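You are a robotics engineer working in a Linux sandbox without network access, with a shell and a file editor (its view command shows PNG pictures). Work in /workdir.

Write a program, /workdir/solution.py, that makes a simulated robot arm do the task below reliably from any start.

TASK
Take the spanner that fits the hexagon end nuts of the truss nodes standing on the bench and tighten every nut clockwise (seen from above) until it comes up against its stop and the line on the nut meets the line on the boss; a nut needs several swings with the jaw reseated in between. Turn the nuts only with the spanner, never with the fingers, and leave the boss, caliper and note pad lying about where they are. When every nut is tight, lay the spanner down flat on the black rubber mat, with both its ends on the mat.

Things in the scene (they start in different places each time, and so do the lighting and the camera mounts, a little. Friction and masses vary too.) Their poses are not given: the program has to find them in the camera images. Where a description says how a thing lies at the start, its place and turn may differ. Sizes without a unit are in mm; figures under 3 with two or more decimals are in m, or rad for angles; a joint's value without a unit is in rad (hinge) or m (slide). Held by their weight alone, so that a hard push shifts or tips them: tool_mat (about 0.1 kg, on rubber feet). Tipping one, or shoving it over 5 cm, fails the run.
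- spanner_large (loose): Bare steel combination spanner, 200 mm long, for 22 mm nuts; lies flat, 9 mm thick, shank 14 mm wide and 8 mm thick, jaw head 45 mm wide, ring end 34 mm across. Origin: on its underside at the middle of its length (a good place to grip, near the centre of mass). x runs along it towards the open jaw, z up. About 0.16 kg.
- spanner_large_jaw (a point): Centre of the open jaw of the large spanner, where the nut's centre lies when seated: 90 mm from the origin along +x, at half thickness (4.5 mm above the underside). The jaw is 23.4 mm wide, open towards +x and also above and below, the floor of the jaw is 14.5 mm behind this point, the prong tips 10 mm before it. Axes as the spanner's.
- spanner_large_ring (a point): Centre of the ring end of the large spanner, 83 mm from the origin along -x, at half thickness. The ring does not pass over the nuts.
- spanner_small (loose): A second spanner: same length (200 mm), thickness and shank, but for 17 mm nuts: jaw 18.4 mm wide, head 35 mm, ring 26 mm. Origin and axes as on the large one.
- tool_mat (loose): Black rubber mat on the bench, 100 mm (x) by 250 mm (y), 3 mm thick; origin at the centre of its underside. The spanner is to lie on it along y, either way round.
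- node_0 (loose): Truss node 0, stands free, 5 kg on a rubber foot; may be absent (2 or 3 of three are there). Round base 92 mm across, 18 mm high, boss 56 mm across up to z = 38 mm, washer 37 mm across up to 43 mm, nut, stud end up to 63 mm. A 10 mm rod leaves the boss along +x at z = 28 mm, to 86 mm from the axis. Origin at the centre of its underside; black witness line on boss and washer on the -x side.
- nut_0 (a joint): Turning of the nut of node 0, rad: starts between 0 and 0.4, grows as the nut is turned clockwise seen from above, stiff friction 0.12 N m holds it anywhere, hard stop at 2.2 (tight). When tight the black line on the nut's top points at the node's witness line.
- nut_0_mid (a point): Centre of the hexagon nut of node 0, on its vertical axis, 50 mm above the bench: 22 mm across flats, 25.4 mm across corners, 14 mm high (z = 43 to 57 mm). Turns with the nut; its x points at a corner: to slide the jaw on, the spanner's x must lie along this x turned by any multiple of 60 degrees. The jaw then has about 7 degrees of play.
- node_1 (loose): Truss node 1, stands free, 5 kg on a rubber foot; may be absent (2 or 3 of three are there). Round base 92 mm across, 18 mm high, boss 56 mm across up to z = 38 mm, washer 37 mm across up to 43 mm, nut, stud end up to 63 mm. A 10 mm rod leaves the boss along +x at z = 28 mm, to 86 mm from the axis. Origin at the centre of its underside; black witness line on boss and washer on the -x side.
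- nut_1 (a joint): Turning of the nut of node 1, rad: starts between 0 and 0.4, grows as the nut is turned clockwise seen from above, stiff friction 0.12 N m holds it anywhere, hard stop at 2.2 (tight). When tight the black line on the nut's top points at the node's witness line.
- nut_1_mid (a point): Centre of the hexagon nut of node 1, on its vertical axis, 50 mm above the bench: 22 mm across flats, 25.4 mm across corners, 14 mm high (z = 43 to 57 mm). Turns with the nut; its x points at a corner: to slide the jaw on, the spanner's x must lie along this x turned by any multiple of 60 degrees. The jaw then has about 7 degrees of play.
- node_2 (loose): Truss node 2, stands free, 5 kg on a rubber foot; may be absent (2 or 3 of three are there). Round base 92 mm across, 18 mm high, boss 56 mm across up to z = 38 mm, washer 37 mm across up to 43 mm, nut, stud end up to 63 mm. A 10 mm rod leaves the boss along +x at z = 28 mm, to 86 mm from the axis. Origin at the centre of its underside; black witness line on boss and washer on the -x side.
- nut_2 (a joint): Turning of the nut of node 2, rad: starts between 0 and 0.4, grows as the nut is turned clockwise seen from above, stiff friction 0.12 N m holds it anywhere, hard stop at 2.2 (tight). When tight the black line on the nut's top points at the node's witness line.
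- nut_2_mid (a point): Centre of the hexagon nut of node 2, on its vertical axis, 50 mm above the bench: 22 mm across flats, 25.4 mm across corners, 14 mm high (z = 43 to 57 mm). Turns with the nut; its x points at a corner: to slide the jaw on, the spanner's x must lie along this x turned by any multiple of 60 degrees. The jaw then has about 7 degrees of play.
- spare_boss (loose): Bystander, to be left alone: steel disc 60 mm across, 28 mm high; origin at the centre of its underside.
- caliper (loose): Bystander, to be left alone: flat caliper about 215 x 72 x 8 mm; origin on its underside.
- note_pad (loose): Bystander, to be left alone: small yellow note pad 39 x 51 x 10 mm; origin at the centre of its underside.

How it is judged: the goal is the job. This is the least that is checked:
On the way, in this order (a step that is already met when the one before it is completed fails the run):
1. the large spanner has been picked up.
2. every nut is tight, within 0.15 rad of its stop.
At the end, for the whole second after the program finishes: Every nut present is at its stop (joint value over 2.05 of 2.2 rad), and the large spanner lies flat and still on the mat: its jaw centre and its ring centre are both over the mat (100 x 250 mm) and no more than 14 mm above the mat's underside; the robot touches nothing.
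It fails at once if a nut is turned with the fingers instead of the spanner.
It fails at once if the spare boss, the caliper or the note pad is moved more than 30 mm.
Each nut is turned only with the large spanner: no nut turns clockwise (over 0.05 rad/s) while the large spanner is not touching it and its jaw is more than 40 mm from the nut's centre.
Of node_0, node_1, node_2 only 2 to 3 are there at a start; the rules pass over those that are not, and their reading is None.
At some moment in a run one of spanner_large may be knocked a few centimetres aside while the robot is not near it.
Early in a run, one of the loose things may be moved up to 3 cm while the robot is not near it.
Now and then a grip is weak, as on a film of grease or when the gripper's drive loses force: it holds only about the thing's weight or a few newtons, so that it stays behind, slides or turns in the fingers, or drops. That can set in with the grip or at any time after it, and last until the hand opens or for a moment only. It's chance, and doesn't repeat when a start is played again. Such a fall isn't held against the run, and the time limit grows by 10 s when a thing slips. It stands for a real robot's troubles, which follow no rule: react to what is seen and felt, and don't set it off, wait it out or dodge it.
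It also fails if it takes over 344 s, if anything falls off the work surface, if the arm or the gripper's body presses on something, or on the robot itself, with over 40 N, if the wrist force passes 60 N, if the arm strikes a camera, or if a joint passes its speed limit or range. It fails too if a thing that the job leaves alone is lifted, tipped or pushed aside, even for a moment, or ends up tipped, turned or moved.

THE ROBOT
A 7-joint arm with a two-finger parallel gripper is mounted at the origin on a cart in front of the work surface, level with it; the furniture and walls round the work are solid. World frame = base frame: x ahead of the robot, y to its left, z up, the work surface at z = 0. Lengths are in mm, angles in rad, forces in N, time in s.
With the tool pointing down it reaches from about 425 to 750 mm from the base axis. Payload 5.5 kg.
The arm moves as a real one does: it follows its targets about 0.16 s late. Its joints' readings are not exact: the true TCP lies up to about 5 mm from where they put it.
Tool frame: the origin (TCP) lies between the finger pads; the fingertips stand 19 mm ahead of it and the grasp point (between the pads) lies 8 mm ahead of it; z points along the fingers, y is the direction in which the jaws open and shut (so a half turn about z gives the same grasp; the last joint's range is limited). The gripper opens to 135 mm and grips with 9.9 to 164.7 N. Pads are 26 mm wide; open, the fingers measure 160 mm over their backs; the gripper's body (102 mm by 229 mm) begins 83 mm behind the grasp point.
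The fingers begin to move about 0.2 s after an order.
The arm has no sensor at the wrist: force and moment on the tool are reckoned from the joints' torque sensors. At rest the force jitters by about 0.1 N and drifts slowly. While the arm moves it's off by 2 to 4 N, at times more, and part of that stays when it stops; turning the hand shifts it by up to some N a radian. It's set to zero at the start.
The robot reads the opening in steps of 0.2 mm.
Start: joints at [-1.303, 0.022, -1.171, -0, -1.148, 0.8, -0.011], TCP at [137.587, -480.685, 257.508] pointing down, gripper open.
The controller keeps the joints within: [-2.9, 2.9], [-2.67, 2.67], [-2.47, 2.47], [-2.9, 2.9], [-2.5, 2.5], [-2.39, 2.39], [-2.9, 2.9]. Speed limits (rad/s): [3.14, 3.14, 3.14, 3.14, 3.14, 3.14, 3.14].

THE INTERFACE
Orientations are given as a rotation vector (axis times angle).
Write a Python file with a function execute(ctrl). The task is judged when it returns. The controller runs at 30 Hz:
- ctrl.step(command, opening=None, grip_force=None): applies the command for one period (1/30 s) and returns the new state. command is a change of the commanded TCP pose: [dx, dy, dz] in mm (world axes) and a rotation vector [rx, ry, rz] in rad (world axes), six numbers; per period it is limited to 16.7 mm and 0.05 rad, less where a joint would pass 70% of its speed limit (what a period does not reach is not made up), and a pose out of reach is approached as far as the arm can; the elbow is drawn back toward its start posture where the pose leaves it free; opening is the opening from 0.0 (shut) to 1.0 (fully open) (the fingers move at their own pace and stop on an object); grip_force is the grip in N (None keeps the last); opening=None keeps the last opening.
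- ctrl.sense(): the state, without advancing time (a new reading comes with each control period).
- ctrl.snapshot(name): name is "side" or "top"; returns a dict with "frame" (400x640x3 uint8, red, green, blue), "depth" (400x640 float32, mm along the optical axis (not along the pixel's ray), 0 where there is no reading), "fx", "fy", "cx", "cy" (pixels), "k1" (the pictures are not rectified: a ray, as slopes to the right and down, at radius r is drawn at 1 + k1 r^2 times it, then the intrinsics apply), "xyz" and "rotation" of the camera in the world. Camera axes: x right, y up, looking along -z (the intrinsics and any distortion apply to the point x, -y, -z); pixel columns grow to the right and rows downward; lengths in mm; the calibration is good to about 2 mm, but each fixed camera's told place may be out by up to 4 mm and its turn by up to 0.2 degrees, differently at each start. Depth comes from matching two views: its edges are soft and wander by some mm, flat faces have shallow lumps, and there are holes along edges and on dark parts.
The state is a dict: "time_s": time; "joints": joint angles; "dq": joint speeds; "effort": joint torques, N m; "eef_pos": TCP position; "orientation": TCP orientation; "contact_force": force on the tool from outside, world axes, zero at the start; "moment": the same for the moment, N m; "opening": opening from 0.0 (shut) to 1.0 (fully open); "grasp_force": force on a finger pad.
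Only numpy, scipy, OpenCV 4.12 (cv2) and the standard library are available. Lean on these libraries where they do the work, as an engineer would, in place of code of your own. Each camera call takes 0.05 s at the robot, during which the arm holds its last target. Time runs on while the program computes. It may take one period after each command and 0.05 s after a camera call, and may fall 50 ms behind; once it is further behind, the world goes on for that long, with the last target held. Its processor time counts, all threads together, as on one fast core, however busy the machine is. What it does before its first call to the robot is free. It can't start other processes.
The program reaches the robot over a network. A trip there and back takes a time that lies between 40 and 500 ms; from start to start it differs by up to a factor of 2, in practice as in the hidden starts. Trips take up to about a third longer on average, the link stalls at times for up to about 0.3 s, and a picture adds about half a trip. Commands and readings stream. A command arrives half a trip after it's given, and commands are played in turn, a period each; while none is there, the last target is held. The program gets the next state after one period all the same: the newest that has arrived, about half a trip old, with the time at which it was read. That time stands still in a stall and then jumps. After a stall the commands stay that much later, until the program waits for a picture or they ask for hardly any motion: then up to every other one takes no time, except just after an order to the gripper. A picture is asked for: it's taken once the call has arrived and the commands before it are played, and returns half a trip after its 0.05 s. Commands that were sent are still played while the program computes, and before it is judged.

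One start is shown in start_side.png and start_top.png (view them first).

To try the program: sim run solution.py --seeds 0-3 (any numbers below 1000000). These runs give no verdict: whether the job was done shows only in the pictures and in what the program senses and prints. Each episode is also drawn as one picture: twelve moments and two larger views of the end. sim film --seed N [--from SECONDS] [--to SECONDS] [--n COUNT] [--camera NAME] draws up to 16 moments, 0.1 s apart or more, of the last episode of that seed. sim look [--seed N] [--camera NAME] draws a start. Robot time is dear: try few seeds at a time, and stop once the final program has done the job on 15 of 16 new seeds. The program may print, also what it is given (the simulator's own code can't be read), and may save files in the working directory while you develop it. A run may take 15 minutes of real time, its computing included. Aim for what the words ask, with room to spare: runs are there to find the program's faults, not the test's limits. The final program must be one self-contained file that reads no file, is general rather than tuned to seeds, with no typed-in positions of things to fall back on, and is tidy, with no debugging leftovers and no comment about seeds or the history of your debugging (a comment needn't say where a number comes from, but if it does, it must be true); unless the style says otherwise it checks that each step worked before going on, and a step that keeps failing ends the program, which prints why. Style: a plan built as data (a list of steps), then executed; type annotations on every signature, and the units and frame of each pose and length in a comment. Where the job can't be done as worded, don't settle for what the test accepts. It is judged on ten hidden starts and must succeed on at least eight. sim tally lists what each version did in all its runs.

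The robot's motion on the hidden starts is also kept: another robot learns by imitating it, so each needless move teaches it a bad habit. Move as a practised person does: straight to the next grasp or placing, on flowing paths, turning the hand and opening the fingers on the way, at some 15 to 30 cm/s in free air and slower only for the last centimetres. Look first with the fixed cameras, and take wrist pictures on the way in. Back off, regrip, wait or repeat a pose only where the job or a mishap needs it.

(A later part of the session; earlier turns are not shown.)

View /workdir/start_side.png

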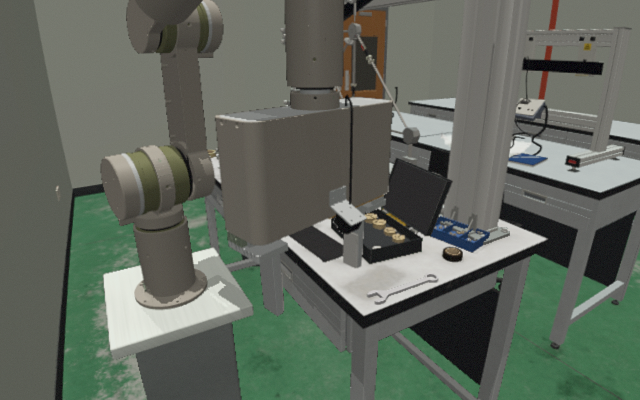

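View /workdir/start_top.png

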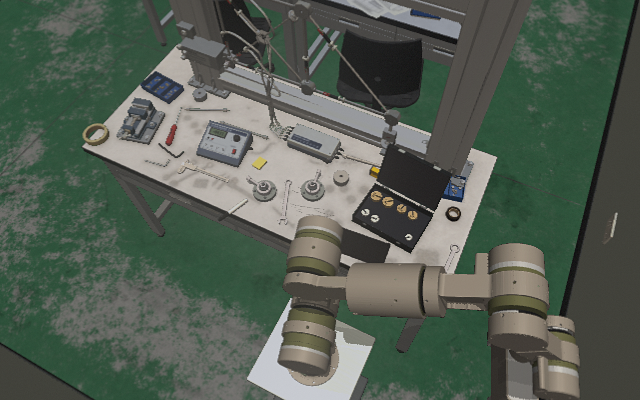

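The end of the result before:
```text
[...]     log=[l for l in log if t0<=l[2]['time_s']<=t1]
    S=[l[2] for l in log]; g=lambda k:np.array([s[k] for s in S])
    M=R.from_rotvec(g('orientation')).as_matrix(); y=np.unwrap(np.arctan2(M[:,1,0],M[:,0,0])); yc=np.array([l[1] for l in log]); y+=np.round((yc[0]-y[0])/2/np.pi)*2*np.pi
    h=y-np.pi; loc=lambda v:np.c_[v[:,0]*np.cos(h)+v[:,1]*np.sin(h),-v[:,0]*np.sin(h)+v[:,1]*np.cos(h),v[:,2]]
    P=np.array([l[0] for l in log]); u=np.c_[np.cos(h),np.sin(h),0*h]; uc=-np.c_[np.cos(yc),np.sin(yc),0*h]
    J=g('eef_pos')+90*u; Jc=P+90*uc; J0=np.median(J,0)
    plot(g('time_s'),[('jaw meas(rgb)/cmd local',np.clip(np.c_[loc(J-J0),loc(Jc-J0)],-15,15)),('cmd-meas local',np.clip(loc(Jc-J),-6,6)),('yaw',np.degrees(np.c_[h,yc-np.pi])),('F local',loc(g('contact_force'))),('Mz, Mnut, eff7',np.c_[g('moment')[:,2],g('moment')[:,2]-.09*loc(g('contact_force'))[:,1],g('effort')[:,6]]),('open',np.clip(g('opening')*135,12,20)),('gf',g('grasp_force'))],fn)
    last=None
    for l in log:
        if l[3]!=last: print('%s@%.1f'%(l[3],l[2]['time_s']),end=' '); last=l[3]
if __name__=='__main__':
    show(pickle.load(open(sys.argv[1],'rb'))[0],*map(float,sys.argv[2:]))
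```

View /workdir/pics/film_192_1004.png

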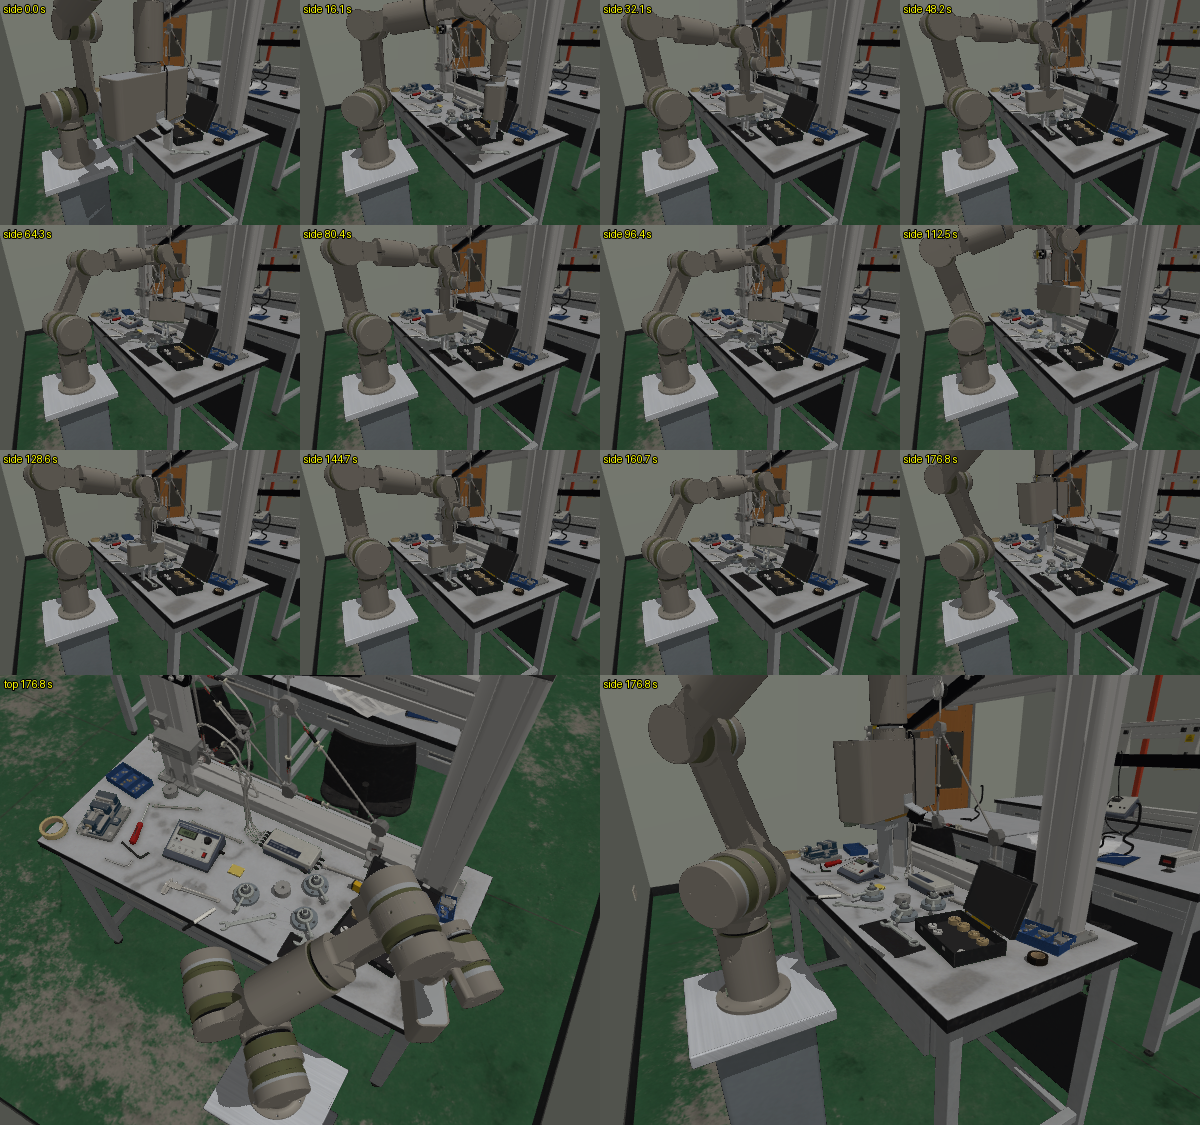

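```bash
cd /workdir; export OMP_NUM_THREADS=1; cat > t40.py <<'E'
import pickle,glob,sys
exec(''.join(open(f).read() for f in sorted(glob.glob('parts/[a-e]_*.py'))))
log,pics,nodes=pickle.load(open('logs/s1004.pkl','rb'))
print(nodes)
for i,p in enumerate(pics): print(i,p[0],round(p[1],1),p[2])
def crop(i,c,z=5,sz=(530,360)):
    shot=pics[i][3]; v=View(shot); im=cv2.resize(shot['frame'][...,::-1].copy(),None,fx=z,fy=z,interpolation=cv2.INTER_CUBIC)
    c=v.pixels(np.array([c]))[0]*z; o=cv2.getRectSubPix(im,sz,tuple(map(float,c))); cv2.putText(o,'%d %s %.1f'%(i,pics[i][0],pics[i][1]),(5,20),0,.7,(0,255,255),2); return cv2.convertScaleAbs(o,alpha=1.4)
S=[i for i,p in enumerate(pics) if p[0]=='side']; T=[i for i,p in enumerate(pics) if p[0]=='top']
P=[i for i,p in enumerate(pics) if p[2]=='put_on_mat']
r=[np.hstack([crop(i,[500,-240,0.],4) for i in S[:3]]),np.hstack([crop(i,[440,90,0.]) for i in P[:3]]),np.hstack([crop(i,[560,240,0.]) for i in (T[0],T[3],T[-1])])]
cv2.imwrite('pics/a.png',np.vstack(r))
E
python3 t40.py; python3 pl.py logs/s1004.pkl 19 29
```

View /workdir/pics/a.png

View /workdir/pics/p.png

```text
[(array([532.41932866, 194.67647097]), -2.351480795321557, array([532.99061613, 194.17907933])), (array([519.85968896, 423.26197635]), -3.0662531792580916, array([520.43097642, 422.76458471])), (array([668.45192865, 217.30829263]), -2.0829419561493636, array([669.02321612, 216.81090099]))]
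0 top 1.8 go_to_lookout
1 side 2.0 go_to_lookout
2 top 9.4 close_in
3 side 9.7 close_in
4 top 14.9 close_in
5 side 15.2 close_in
6 side 19.9 tighten
7 side 33.6 put_on_mat
8 side 38.3 tighten
9 side 51.1 put_on_mat
10 top 59.3 go_to_lookout
11 side 59.7 go_to_lookout
12 side 74.8 put_on_mat
13 side 83.3 put_on_mat
14 top 91.6 go_to_lookout
15 side 91.9 go_to_lookout
16 side 106.8 put_on_mat
17 top 115.3 go_to_lookout
18 side 115.6 go_to_lookout
19 side 129.6 put_on_mat
20 side 133.2 tighten
21 side 146.0 put_on_mat
22 top 154.3 go_to_lookout
23 side 154.6 go_to_lookout
24 side 170.2 put_on_mat
25 top 174.9 go_to_lookout
26 side 175.2 go_to_lookout
grasp@19.0 work@20.3 stroke@23.0 seat@24.4 turn@27.0 recover@27.4 put_on_mat@28.6
```

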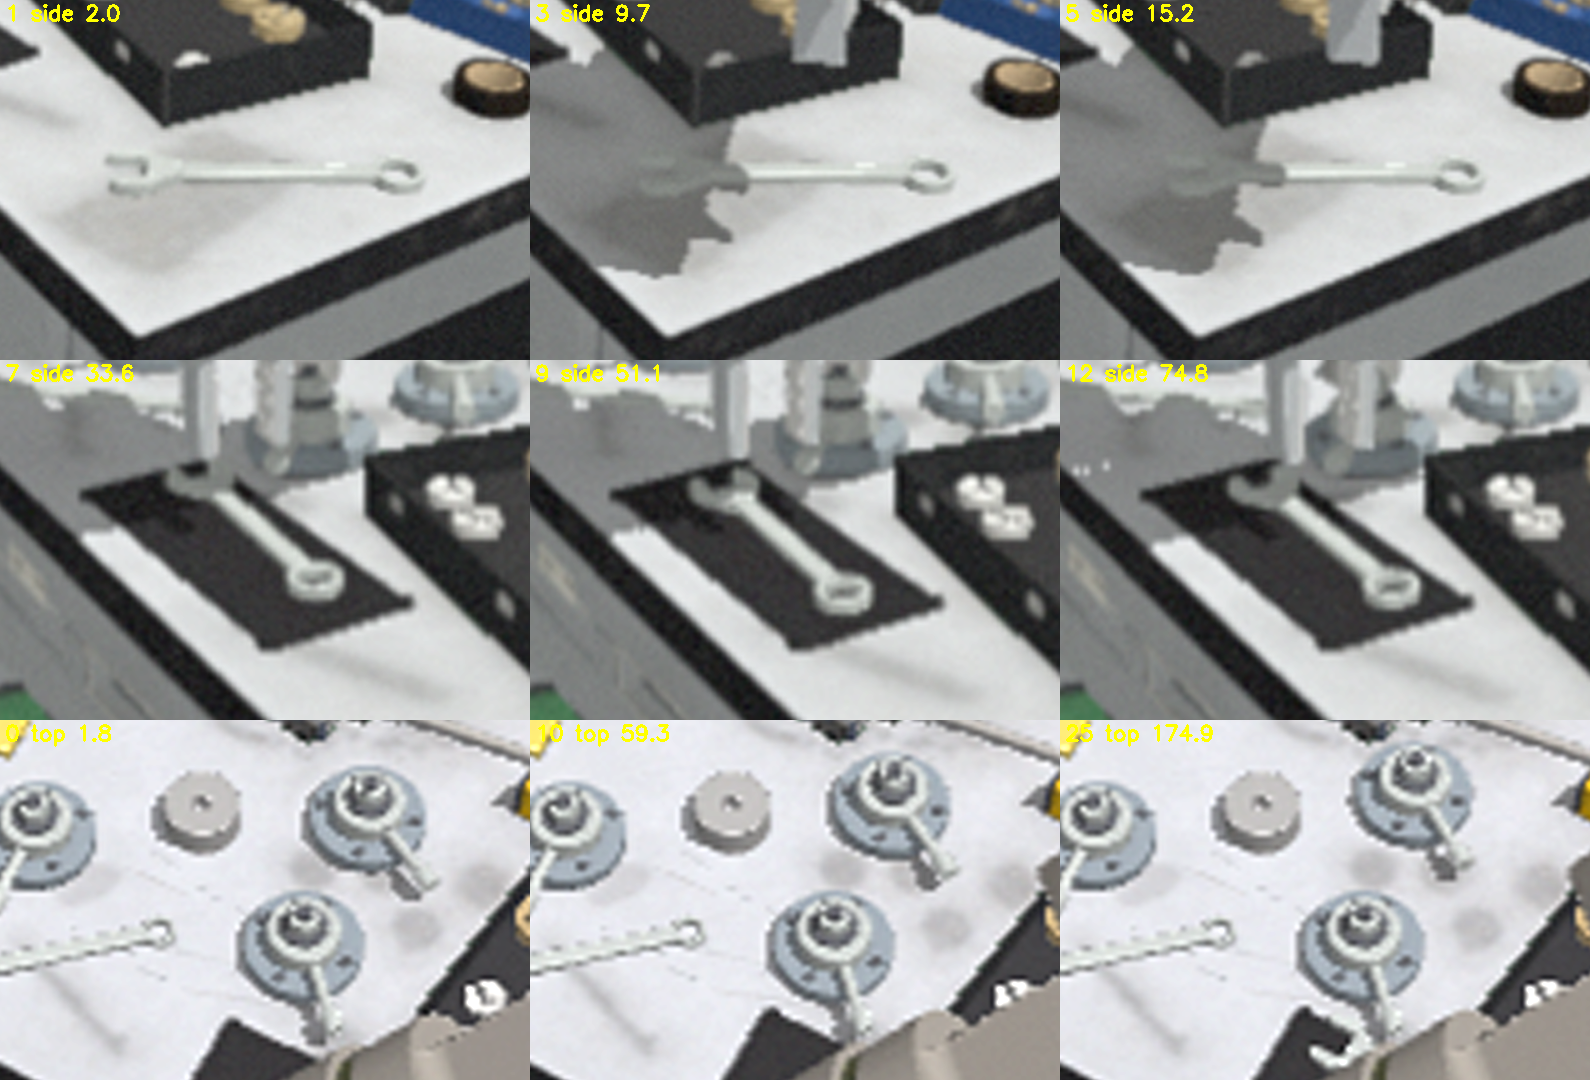

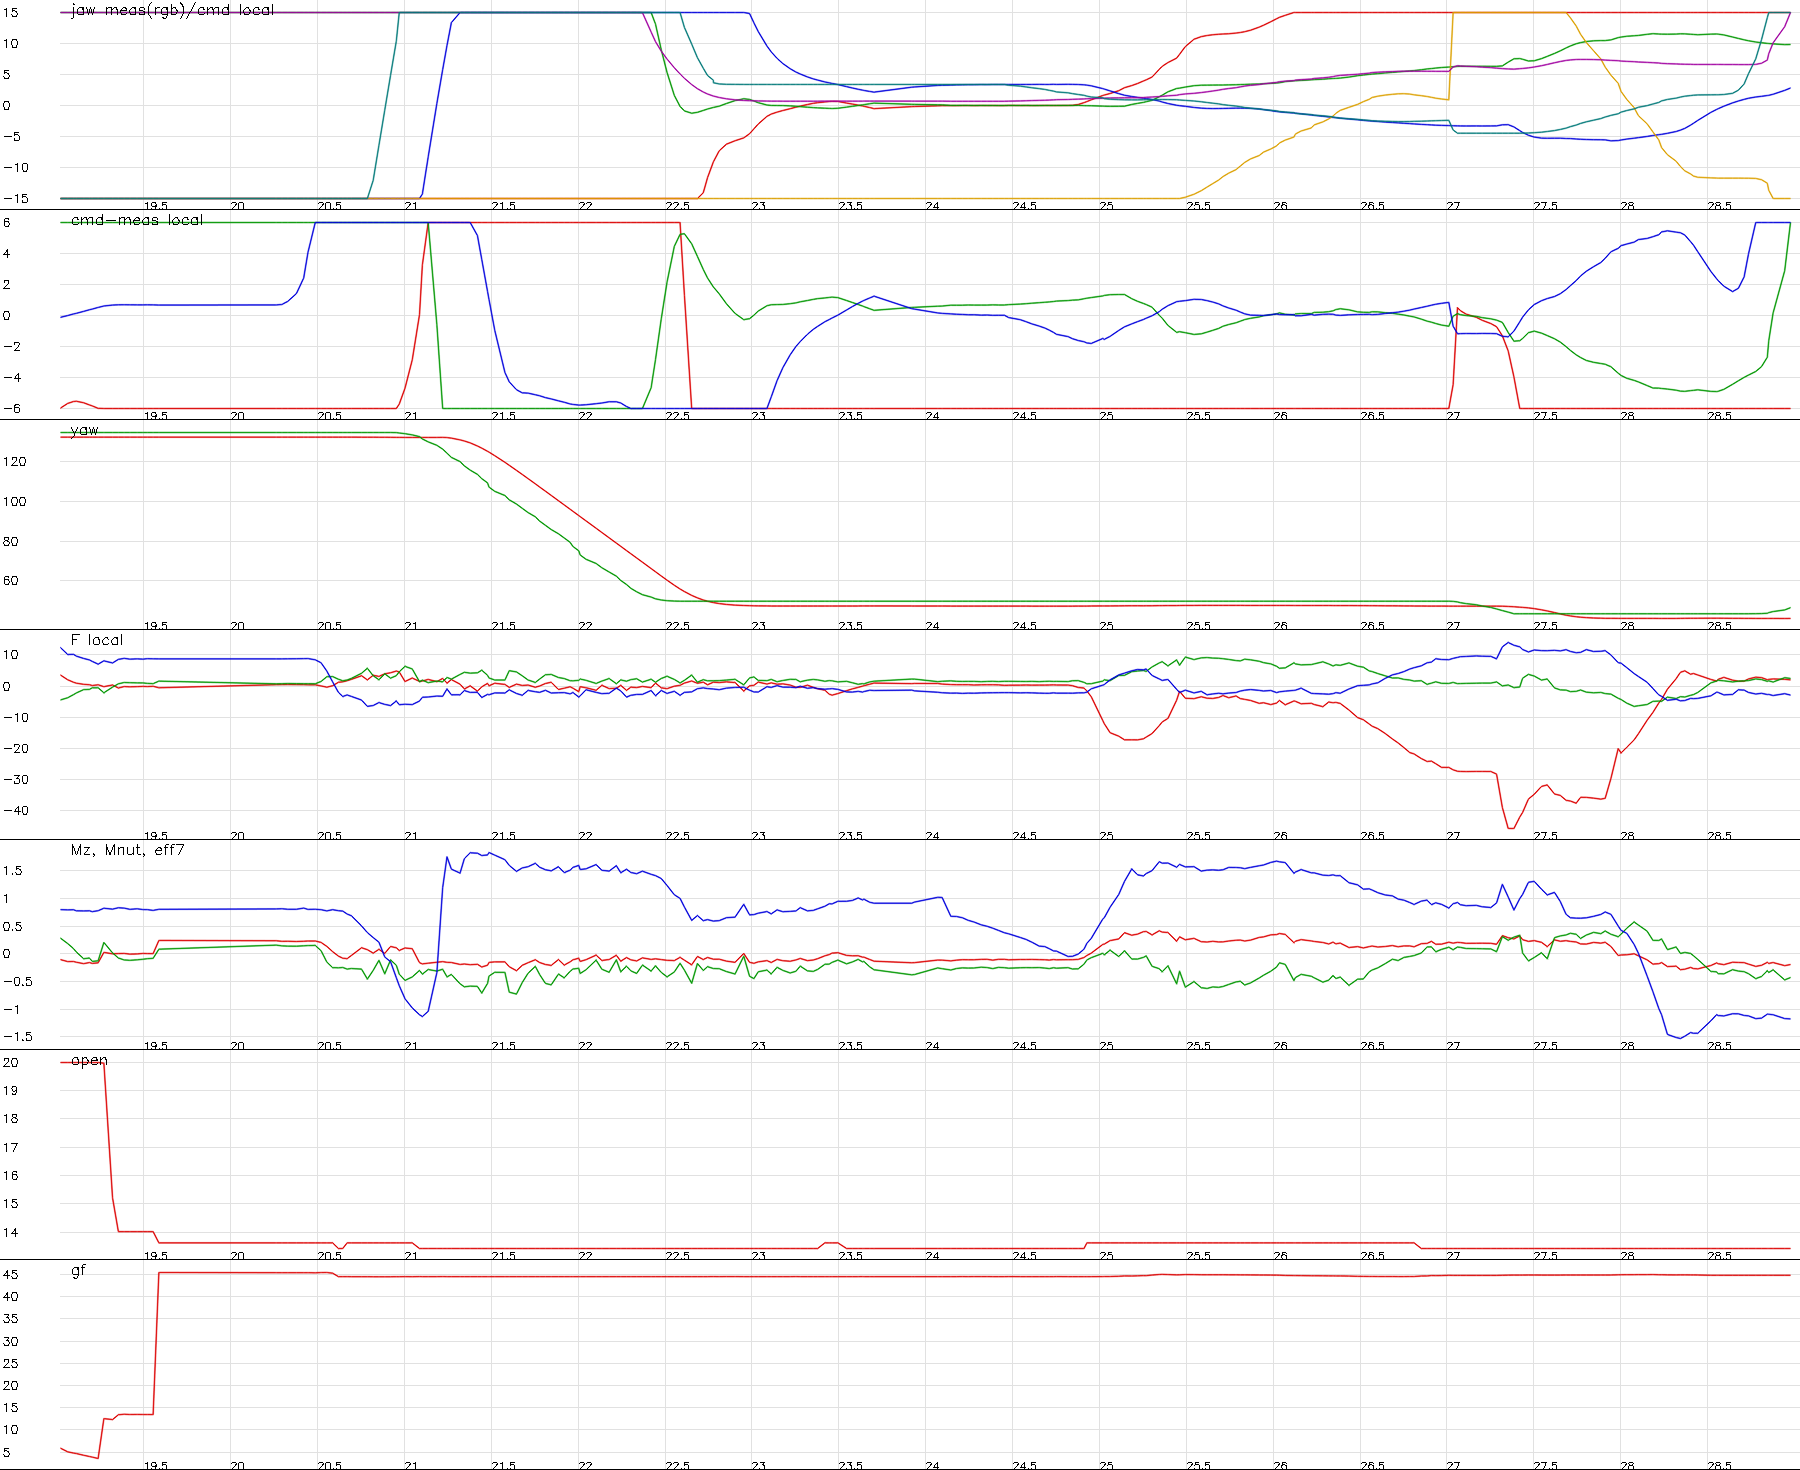

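```bash
cd /workdir; export OMP_NUM_THREADS=1; cat > t41.py <<'E'
import pickle,glob,sys,numpy as np
from scipy.spatial.transform import Rotation as R
np.set_printoptions(suppress=True,linewidth=200)
log,pics,nodes=pickle.load(open('logs/s1004.pkl','rb'))
for l in log[:330:6]:
    s=l[2]; M=R.from_rotvec(s['orientation']).as_matrix()
    print('%.1f'%s['time_s'],l[3],l[0].round(),(l[0]-s['eef_pos']).round(1),'%.1f %.1f'%(np.degrees(l[1]-np.pi),np.degrees(np.arctan2(-M[1,0],-M[0,0]))),M[:2,2].round(3),np.round(s['joints'],2))
# relation of joint 7 to off-bearing, over all logs
d=[]
for f in glob.glob('logs/s*.pkl'):
    try: log=pickle.load(open(f,'rb'))[0]
    except Exception: continue
    for l in log[::10]:
        s=l[2]; M=R.from_rotvec(s['orientation']).as_matrix(); p=s['eef_pos']
        ob=(np.arctan2(-M[1,0],-M[0,0])-np.arctan2(p[1],p[0])+np.pi)%(2*np.pi)-np.pi
        d.append((ob,*s['joints']))
d=np.array(d); print(d.min(0).round(2),d.max(0).round(2)); print(np.percentile(d[:,0]+d[:,7],[0,1,50,99,100]),np.percentile(d[:,0]-d[:,7],[0,1,50,99,100]))
E
python3 t41.py
```

```text
0.0 go_to_lookout [ 138. -480.  257.] [0. 0. 0.] -74.0 -74.0 [-0.     0.001] [-1.3   0.02 -1.17  0.   -1.15  0.8  -0.01]
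0.2 go_to_lookout [ 141. -473.  260.] [3.8 7.8 3. ] -73.5 -74.0 [-0.     0.001] [-1.3   0.02 -1.17  0.   -1.15  0.8  -0.01]
0.4 go_to_lookout [ 160. -435.  274.] [20.7 44.1 14.6] -71.2 -73.8 [ 0.001 -0.003] [-1.3   0.02 -1.17  0.   -1.15  0.8  -0.01]
0.6 go_to_lookout [ 185. -392.  293.] [35.3 63.2 24.5] -68.2 -72.4 [-0.  0.] [-1.26 -0.03 -1.2   0.   -1.18  0.8   0.  ]
0.8 go_to_lookout [ 213. -350.  311.] [39.8 65.1 25.9] -65.2 -69.7 [ 0.001 -0.004] [-1.19 -0.1  -1.22  0.   -1.22  0.8   0.03]
0.9 go_to_lookout [ 233. -303.  328.] [32.2 75.6 25. ] -62.5 -66.8 [ 0.006 -0.011] [-1.1  -0.16 -1.23  0.   -1.25  0.8   0.07]
1.1 go_to_lookout [ 247. -261.  342.] [22.1 72.6 21.7] -60.2 -64.0 [ 0.007 -0.01 ] [-0.99 -0.21 -1.23  0.   -1.29  0.82  0.12]
1.4 go_to_lookout [ 250. -250.  345.] [ 6.1 33.2  8.1] -59.6 -61.2 [ 0.008 -0.009] [-0.88 -0.27 -1.23  0.   -1.33  0.84  0.19]
6.0 close_in [ 250. -250.  345.] [ 0.1 -0.  -0.8] -59.3 -59.6 [ 0.001 -0.001] [-0.8  -0.3  -1.23  0.   -1.35  0.86  0.24]
6.2 close_in [ 257. -253.  338.] [ 6.9 -3.  -7.3] -52.1 -59.6 [ 0.001 -0.001] [-0.8  -0.3  -1.23  0.   -1.35  0.86  0.24]
6.4 close_in [ 270. -259.  325.] [ 19.7 -10.1 -19.1] -38.1 -55.3 [-0.001  0.   ] [-0.8  -0.3  -1.23 -0.   -1.35  0.86  0.17]
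6.6 close_in [ 284. -265.  312.] [ 25.4 -13.5 -23.6] -23.8 -45.0 [-0.004  0.003] [-0.79 -0.28 -1.25 -0.   -1.34  0.85 -0.  ]
6.8 close_in [ 297. -271.  299.] [ 26.  -13.3 -24.3] -9.5 -31.4 [-0.004  0.003] [-0.77 -0.26 -1.26 -0.   -1.32  0.83 -0.23]
7.0 close_in [ 311. -277.  286.] [ 26.  -13.  -24.5] 4.9 -17.1 [-0.004  0.003] [-0.76 -0.24 -1.27 -0.   -1.3   0.81 -0.46]
7.2 close_in [ 324. -283.  273.] [ 28.1 -13.5 -26.8] 19.2 -5.2 [-0.004  0.003] [-0.75 -0.21 -1.28 -0.   -1.28  0.8  -0.66]
7.4 close_in [ 337. -288.  260.] [ 25.  -11.7 -24.3] 33.5 12.1 [-0.004  0.003] [-0.74 -0.18 -1.28 -0.   -1.26  0.78 -0.95]
7.6 close_in [ 350. -294.  247.] [ 25.1 -11.6 -24.5] 47.8 26.5 [-0.005  0.003] [-0.73 -0.15 -1.29 -0.   -1.24  0.77 -1.19]
7.8 close_in [ 364. -300.  234.] [ 25.8 -11.9 -25.2] 62.2 40.2 [-0.005  0.003] [-0.72 -0.12 -1.29 -0.   -1.22  0.75 -1.42]
8.0 close_in [ 377. -306.  221.] [ 25.9 -11.8 -25.2] 76.5 54.5 [-0.005  0.003] [-0.71 -0.09 -1.29 -0.   -1.2   0.74 -1.66]
8.2 close_in [ 390. -312.  208.] [ 26.9 -12.4 -24.9] 90.8 68.2 [-0.007  0.005] [-0.7  -0.06 -1.29 -0.   -1.18  0.73 -1.89]
8.4 close_in [ 404. -317.  195.] [ 27.6 -13.2 -22.2] 105.1 83.2 [-0.011  0.008] [-0.69 -0.02 -1.29 -0.   -1.16  0.72 -2.14]
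8.6 close_in [ 417. -323.  182.] [ 28.1 -13.7 -20.8] 119.5 97.6 [-0.013  0.009] [-0.68  0.02 -1.29 -0.   -1.13  0.72 -2.39]
8.8 close_in [ 428. -328.  171.] [ 30.7 -14.9 -23.5] 131.8 107.3 [-0.013  0.009] [-0.68  0.04 -1.28 -0.   -1.12  0.71 -2.55]
9.0 close_in [ 431. -330.  168.] [ 21.9 -11.2 -15.2] 134.9 119.6 [-0.014  0.009] [-0.67  0.08 -1.28 -0.   -1.1   0.71 -2.76]
10.5 grasp [ 436. -323.  163.] [-11.  -15.9  -5.1] 134.9 132.4 [-0.018 -0.026] [-0.58  0.06 -1.37 -0.03 -0.84  0.87 -2.9 ]
10.7 grasp [ 462. -290.  137.] [ 13.5  14.4 -29.4] 134.9 132.7 [-0.019 -0.026] [-0.58  0.06 -1.38 -0.03 -0.84  0.87 -2.9 ]
10.9 grasp [ 490. -255.  109.] [ 25.9  29.1 -45.4] 134.9 132.9 [-0.018 -0.027] [-0.53  0.06 -1.4  -0.03 -0.83  0.86 -2.85]
11.1 grasp [ 501. -240.   78.] [  9.6   8.7 -48.2] 134.9 133.0 [-0.018 -0.027] [-0.45  0.09 -1.42 -0.03 -0.81  0.83 -2.77]
11.3 grasp [ 501. -240.   49.] [-11.  -16.6 -47.4] 134.9 132.9 [-0.017 -0.028] [-0.39  0.13 -1.45 -0.03 -0.78  0.79 -2.71]
11.6 grasp [ 501. -240.   33.] [-15.3 -21.6 -28.8] 134.9 132.7 [-0.019 -0.027] [-0.38  0.16 -1.48 -0.03 -0.77  0.74 -2.69]
11.7 grasp [ 501. -240.   28.] [-15.6 -21.8 -14.6] 134.9 132.6 [-0.019 -0.027] [-0.38  0.17 -1.51 -0.03 -0.76  0.71 -2.69]
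11.9 lower [ 501. -240.   28.] [-15.9 -21.9  -3.3] 134.9 132.5 [-0.019 -0.027] [-0.38  0.18 -1.52 -0.03 -0.76  0.69 -2.69]
12.1 lower [ 501. -240.   26.] [-17.9 -21.2  -2.3] 134.9 132.5 [-0.014 -0.029] [-0.38  0.19 -1.52 -0.03 -0.76  0.68 -2.69]
12.3 lower [ 501. -240.   23.] [-15.6 -22.2  -2.6] 134.9 132.5 [-0.019 -0.027] [-0.38  0.19 -1.52 -0.03 -0.77  0.67 -2.69]
12.5 recover [ 501. -240.   21.] [-15.3 -22.3  -2.8] 134.9 132.5 [-0.019 -0.027] [-0.38  0.19 -1.52 -0.03 -0.78  0.66 -2.69]
12.8 recover [ 501. -240.   23.] [-15.4 -22.3  -0. ] 134.9 132.5 [-0.019 -0.027] [-0.38  0.19 -1.52 -0.03 -0.78  0.66 -2.69]
12.9 recover [ 501. -240.   33.] [-15.4 -22.3   9.8] 134.9 132.5 [-0.019 -0.027] [-0.38  0.19 -1.52 -0.03 -0.79  0.65 -2.69]
13.1 recover [ 501. -240.   43.] [-14.4 -22.6  18.4] 134.9 132.5 [-0.021 -0.026] [-0.38  0.19 -1.51 -0.03 -0.8   0.65 -2.69]
13.3 recover [ 501. -240.   46.] [-15.8 -22.   12.4] 134.9 132.5 [-0.021 -0.027] [-0.38  0.19 -1.49 -0.03 -0.81  0.65 -2.69]
13.5 close_in [ 501. -240.   49.] [-16.  -21.9   6.6] 134.9 132.4 [-0.019 -0.027] [-0.38  0.19 -1.48 -0.03 -0.82  0.66 -2.69]
13.8 close_in [ 501. -240.   74.] [-16.1 -21.9  27.8] 134.9 132.4 [-0.018 -0.027] [-0.38  0.18 -1.47 -0.03 -0.83  0.66 -2.69]
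13.9 close_in [ 494. -249.  106.] [-23.2 -31.6  46.8] 134.9 132.5 [-0.019 -0.027] [-0.38  0.18 -1.45 -0.03 -0.84  0.68 -2.69]
14.1 close_in [ 468. -282.  134.] [-47.8 -63.4  41.6] 134.9 132.8 [-0.017 -0.027] [-0.38  0.16 -1.41 -0.03 -0.86  0.72 -2.7 ]
14.3 close_in [ 441. -317.  159.] [-55.4 -73.   36.3] 134.9 132.8 [-0.017 -0.026] [-0.44  0.12 -1.38 -0.03 -0.89  0.75 -2.76]
14.5 close_in [ 431. -329.  168.] [-43.  -56.8  23.3] 134.9 132.7 [-0.017 -0.026] [-0.5   0.1  -1.36 -0.03 -0.91  0.77 -2.82]
16.0 grasp [ 434. -326.  165.] [-13.8 -19.5  -2.7] 134.9 132.4 [-0.017 -0.025] [-0.58  0.06 -1.37 -0.03 -0.86  0.86 -2.9 ]
16.2 grasp [ 457. -296.  142.] [  9.6  10.1 -25.3] 134.9 132.4 [-0.018 -0.025] [-0.58  0.06 -1.37 -0.03 -0.86  0.86 -2.9 ]
16.4 grasp [ 485. -260.  114.] [ 24.6  27.7 -42.3] 134.9 132.7 [-0.018 -0.027] [-0.54  0.06 -1.39 -0.03 -0.85  0.85 -2.86]
16.6 grasp [ 501. -240.   84.] [ 13.3  14.3 -46.3] 134.9 132.8 [-0.018 -0.027] [-0.46  0.09 -1.41 -0.03 -0.83  0.81 -2.78]
16.8 grasp [ 501. -240.   53.] [ -8.8 -13.2 -47.5] 134.9 132.8 [-0.017 -0.028] [-0.4   0.13 -1.44 -0.03 -0.8   0.78 -2.72]
17.0 grasp [ 501. -240.   36.] [-14.7 -20.5 -34.9] 134.9 132.6 [-0.018 -0.028] [-0.38  0.15 -1.47 -0.03 -0.79  0.74 -2.7 ]
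17.2 grasp [ 501. -240.   28.] [-15.5 -21.6 -16.5] 134.9 132.5 [-0.019 -0.027] [-0.38  0.17 -1.5  -0.03 -0.78  0.7  -2.69]
17.4 grasp [ 501. -240.   28.] [-15.8 -21.8  -3.3] 134.9 132.5 [-0.019 -0.027] [-0.38  0.19 -1.51 -0.03 -0.78  0.67 -2.69]
17.6 lower [ 501. -240.   26.] [-17.6 -21.3  -2.6] 134.9 132.5 [-0.015 -0.029] [-0.38  0.19 -1.51 -0.03 -0.78  0.66 -2.69]
17.8 lower [ 501. -240.   24.] [-16.3 -21.8  -2.5] 134.9 132.5 [-0.018 -0.028] [-0.38  0.19 -1.51 -0.03 -0.79  0.66 -2.69]
[-2.65 -1.3  -0.42 -1.85 -0.2  -1.35  0.35 -2.9 ] [ 2.91  0.81  0.81 -0.63  0.2  -0.73  1.15  2.64]
[-0.1862754  -0.1565143  -0.01358539  0.14189625  0.16730291] [-5.28203496 -4.96157808 -0.22576812  4.33575228  5.80973673]
```

```bash
cd /workdir; export OMP_NUM_THREADS=1; cat > t42.py <<'E'
import pickle,glob,sys,os,numpy as np
from scipy.spatial.transform import Rotation as R
np.set_printoptions(suppress=True,linewidth=220)
for f in sorted(glob.glob('logs/s*.pkl'),key=os.path.getmtime)[-110:]:
    try: log=pickle.load(open(f,'rb'))[0]
    except Exception: continue
    if len(log)<600: continue
    out=[];ar=[]
    for a,b in zip(log,log[1:]):
        d=(a[0]-a[2]['eef_pos'])
        if a[3]=='let_go' and b[3]!='let_go': out.append(d.round(1))
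        if a[3] in('grasp','put_on_mat') and b[3]=='lower': ar.append(round(float(np.hypot(*d[:2])),1))
    print(f,out[-1:] ,ar, 'j7',np.round(np.abs([l[2]['joints'][6] for l in log]).max(),2))
E
python3 t42.py
```

```text
logs/s7.pkl [] [] j7 2.37
logs/s0.pkl [] [] j7 2.21
logs/s2.pkl [] [] j7 1.85
logs/s1.pkl [] [] j7 2.42
logs/s8.pkl [array([-0.5,  0.3, -0.5])] [0.5, 1.0, 0.3, 0.5, 0.2] j7 1.61
logs/s3.pkl [array([-0.5,  0.3, -0.5])] [0.8, 0.6, 0.2, 0.4, 0.2] j7 2.48
logs/s6.pkl [array([-0.5,  0.3, -0.5])] [0.5, 0.1, 0.2, 0.4, 0.3] j7 1.77
logs/s10.pkl [array([-0.5,  0.3, -0.5])] [0.5, 0.8, 0.3, 0.3, 0.2] j7 2.1
logs/s5.pkl [array([-0.5,  0.3, -0.5])] [0.5, 0.9, 0.2, 0.3, 0.2] j7 1.64
logs/s9.pkl [array([-0.4,  0.3, -0.5])] [0.6, 0.2, 0.4, 1.0, 0.1, 0.7, 0.9, 0.1, 0.3, 0.4] j7 1.96
logs/s101.pkl [] [0.9] j7 2.64
logs/s4.pkl [] [0.5] j7 1.64
logs/s100.pkl [] [0.7] j7 2.24
logs/s201.pkl [array([-0.4,  0.3, -0.5])] [0.2, 0.2] j7 2.18
logs/s202.pkl [array([-0.4,  0.3, -0.5])] [0.5, 0.2] j7 1.73
logs/s203.pkl [array([-0.5,  0.3, -0.5])] [0.4, 0.2] j7 1.68
logs/s200.pkl [array([-0.1,  0.3, -0.4])] [0.4, 0.2, 0.3, 0.3] j7 1.79
logs/s417.pkl [array([-0.4,  0.3, -0.5])] [0.9, 0.2] j7 2.33
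logs/s428.pkl [array([-0.3,  0.3, -0.4])] [1.0, 0.3] j7 2.16
logs/s441.pkl [array([-0.3,  0.3, -0.5])] [0.8, 1.3, 0.2] j7 2.55
logs/s303.pkl [] [0.4] j7 1.26
logs/s103.pkl [array([-0.6,  0.3, -0.4])] [0.6, 0.3, 0.4, 0.5, 0.5] j7 2.15
logs/s1000.pkl [array([-0.5,  0.3, -0.5])] [0.4, 0.2] j7 1.62
logs/s1002.pkl [array([-0.2,  0.3, -0.4])] [0.6, 0.3] j7 1.79
logs/s1003.pkl [array([-0.4,  0.3, -0.5])] [0.6, 0.2] j7 2.05
logs/s1001.pkl [array([-0.4,  0.3, -0.5])] [0.5, 0.2] j7 2.89
logs/s1007.pkl [array([-0.4,  0.3, -0.5])] [0.9, 0.2] j7 2.33
logs/s1005.pkl [array([-0.4,  0.3, -0.5])] [1.0, 0.3] j7 2.36
logs/s1006.pkl [array([-0.5,  0.3, -0.5])] [1.0, 0.9, 0.9, 0.2] j7 2.25
logs/s1004.pkl [array([-16.1, -22.4,  -0.1])] [27.0, 27.0, 27.5, 27.6, 27.5, 27.7, 27.6, 27.6, 27.7, 27.5, 27.6, 27.8, 27.6, 27.8, 27.5, 27.6, 27.5] j7 2.9
```

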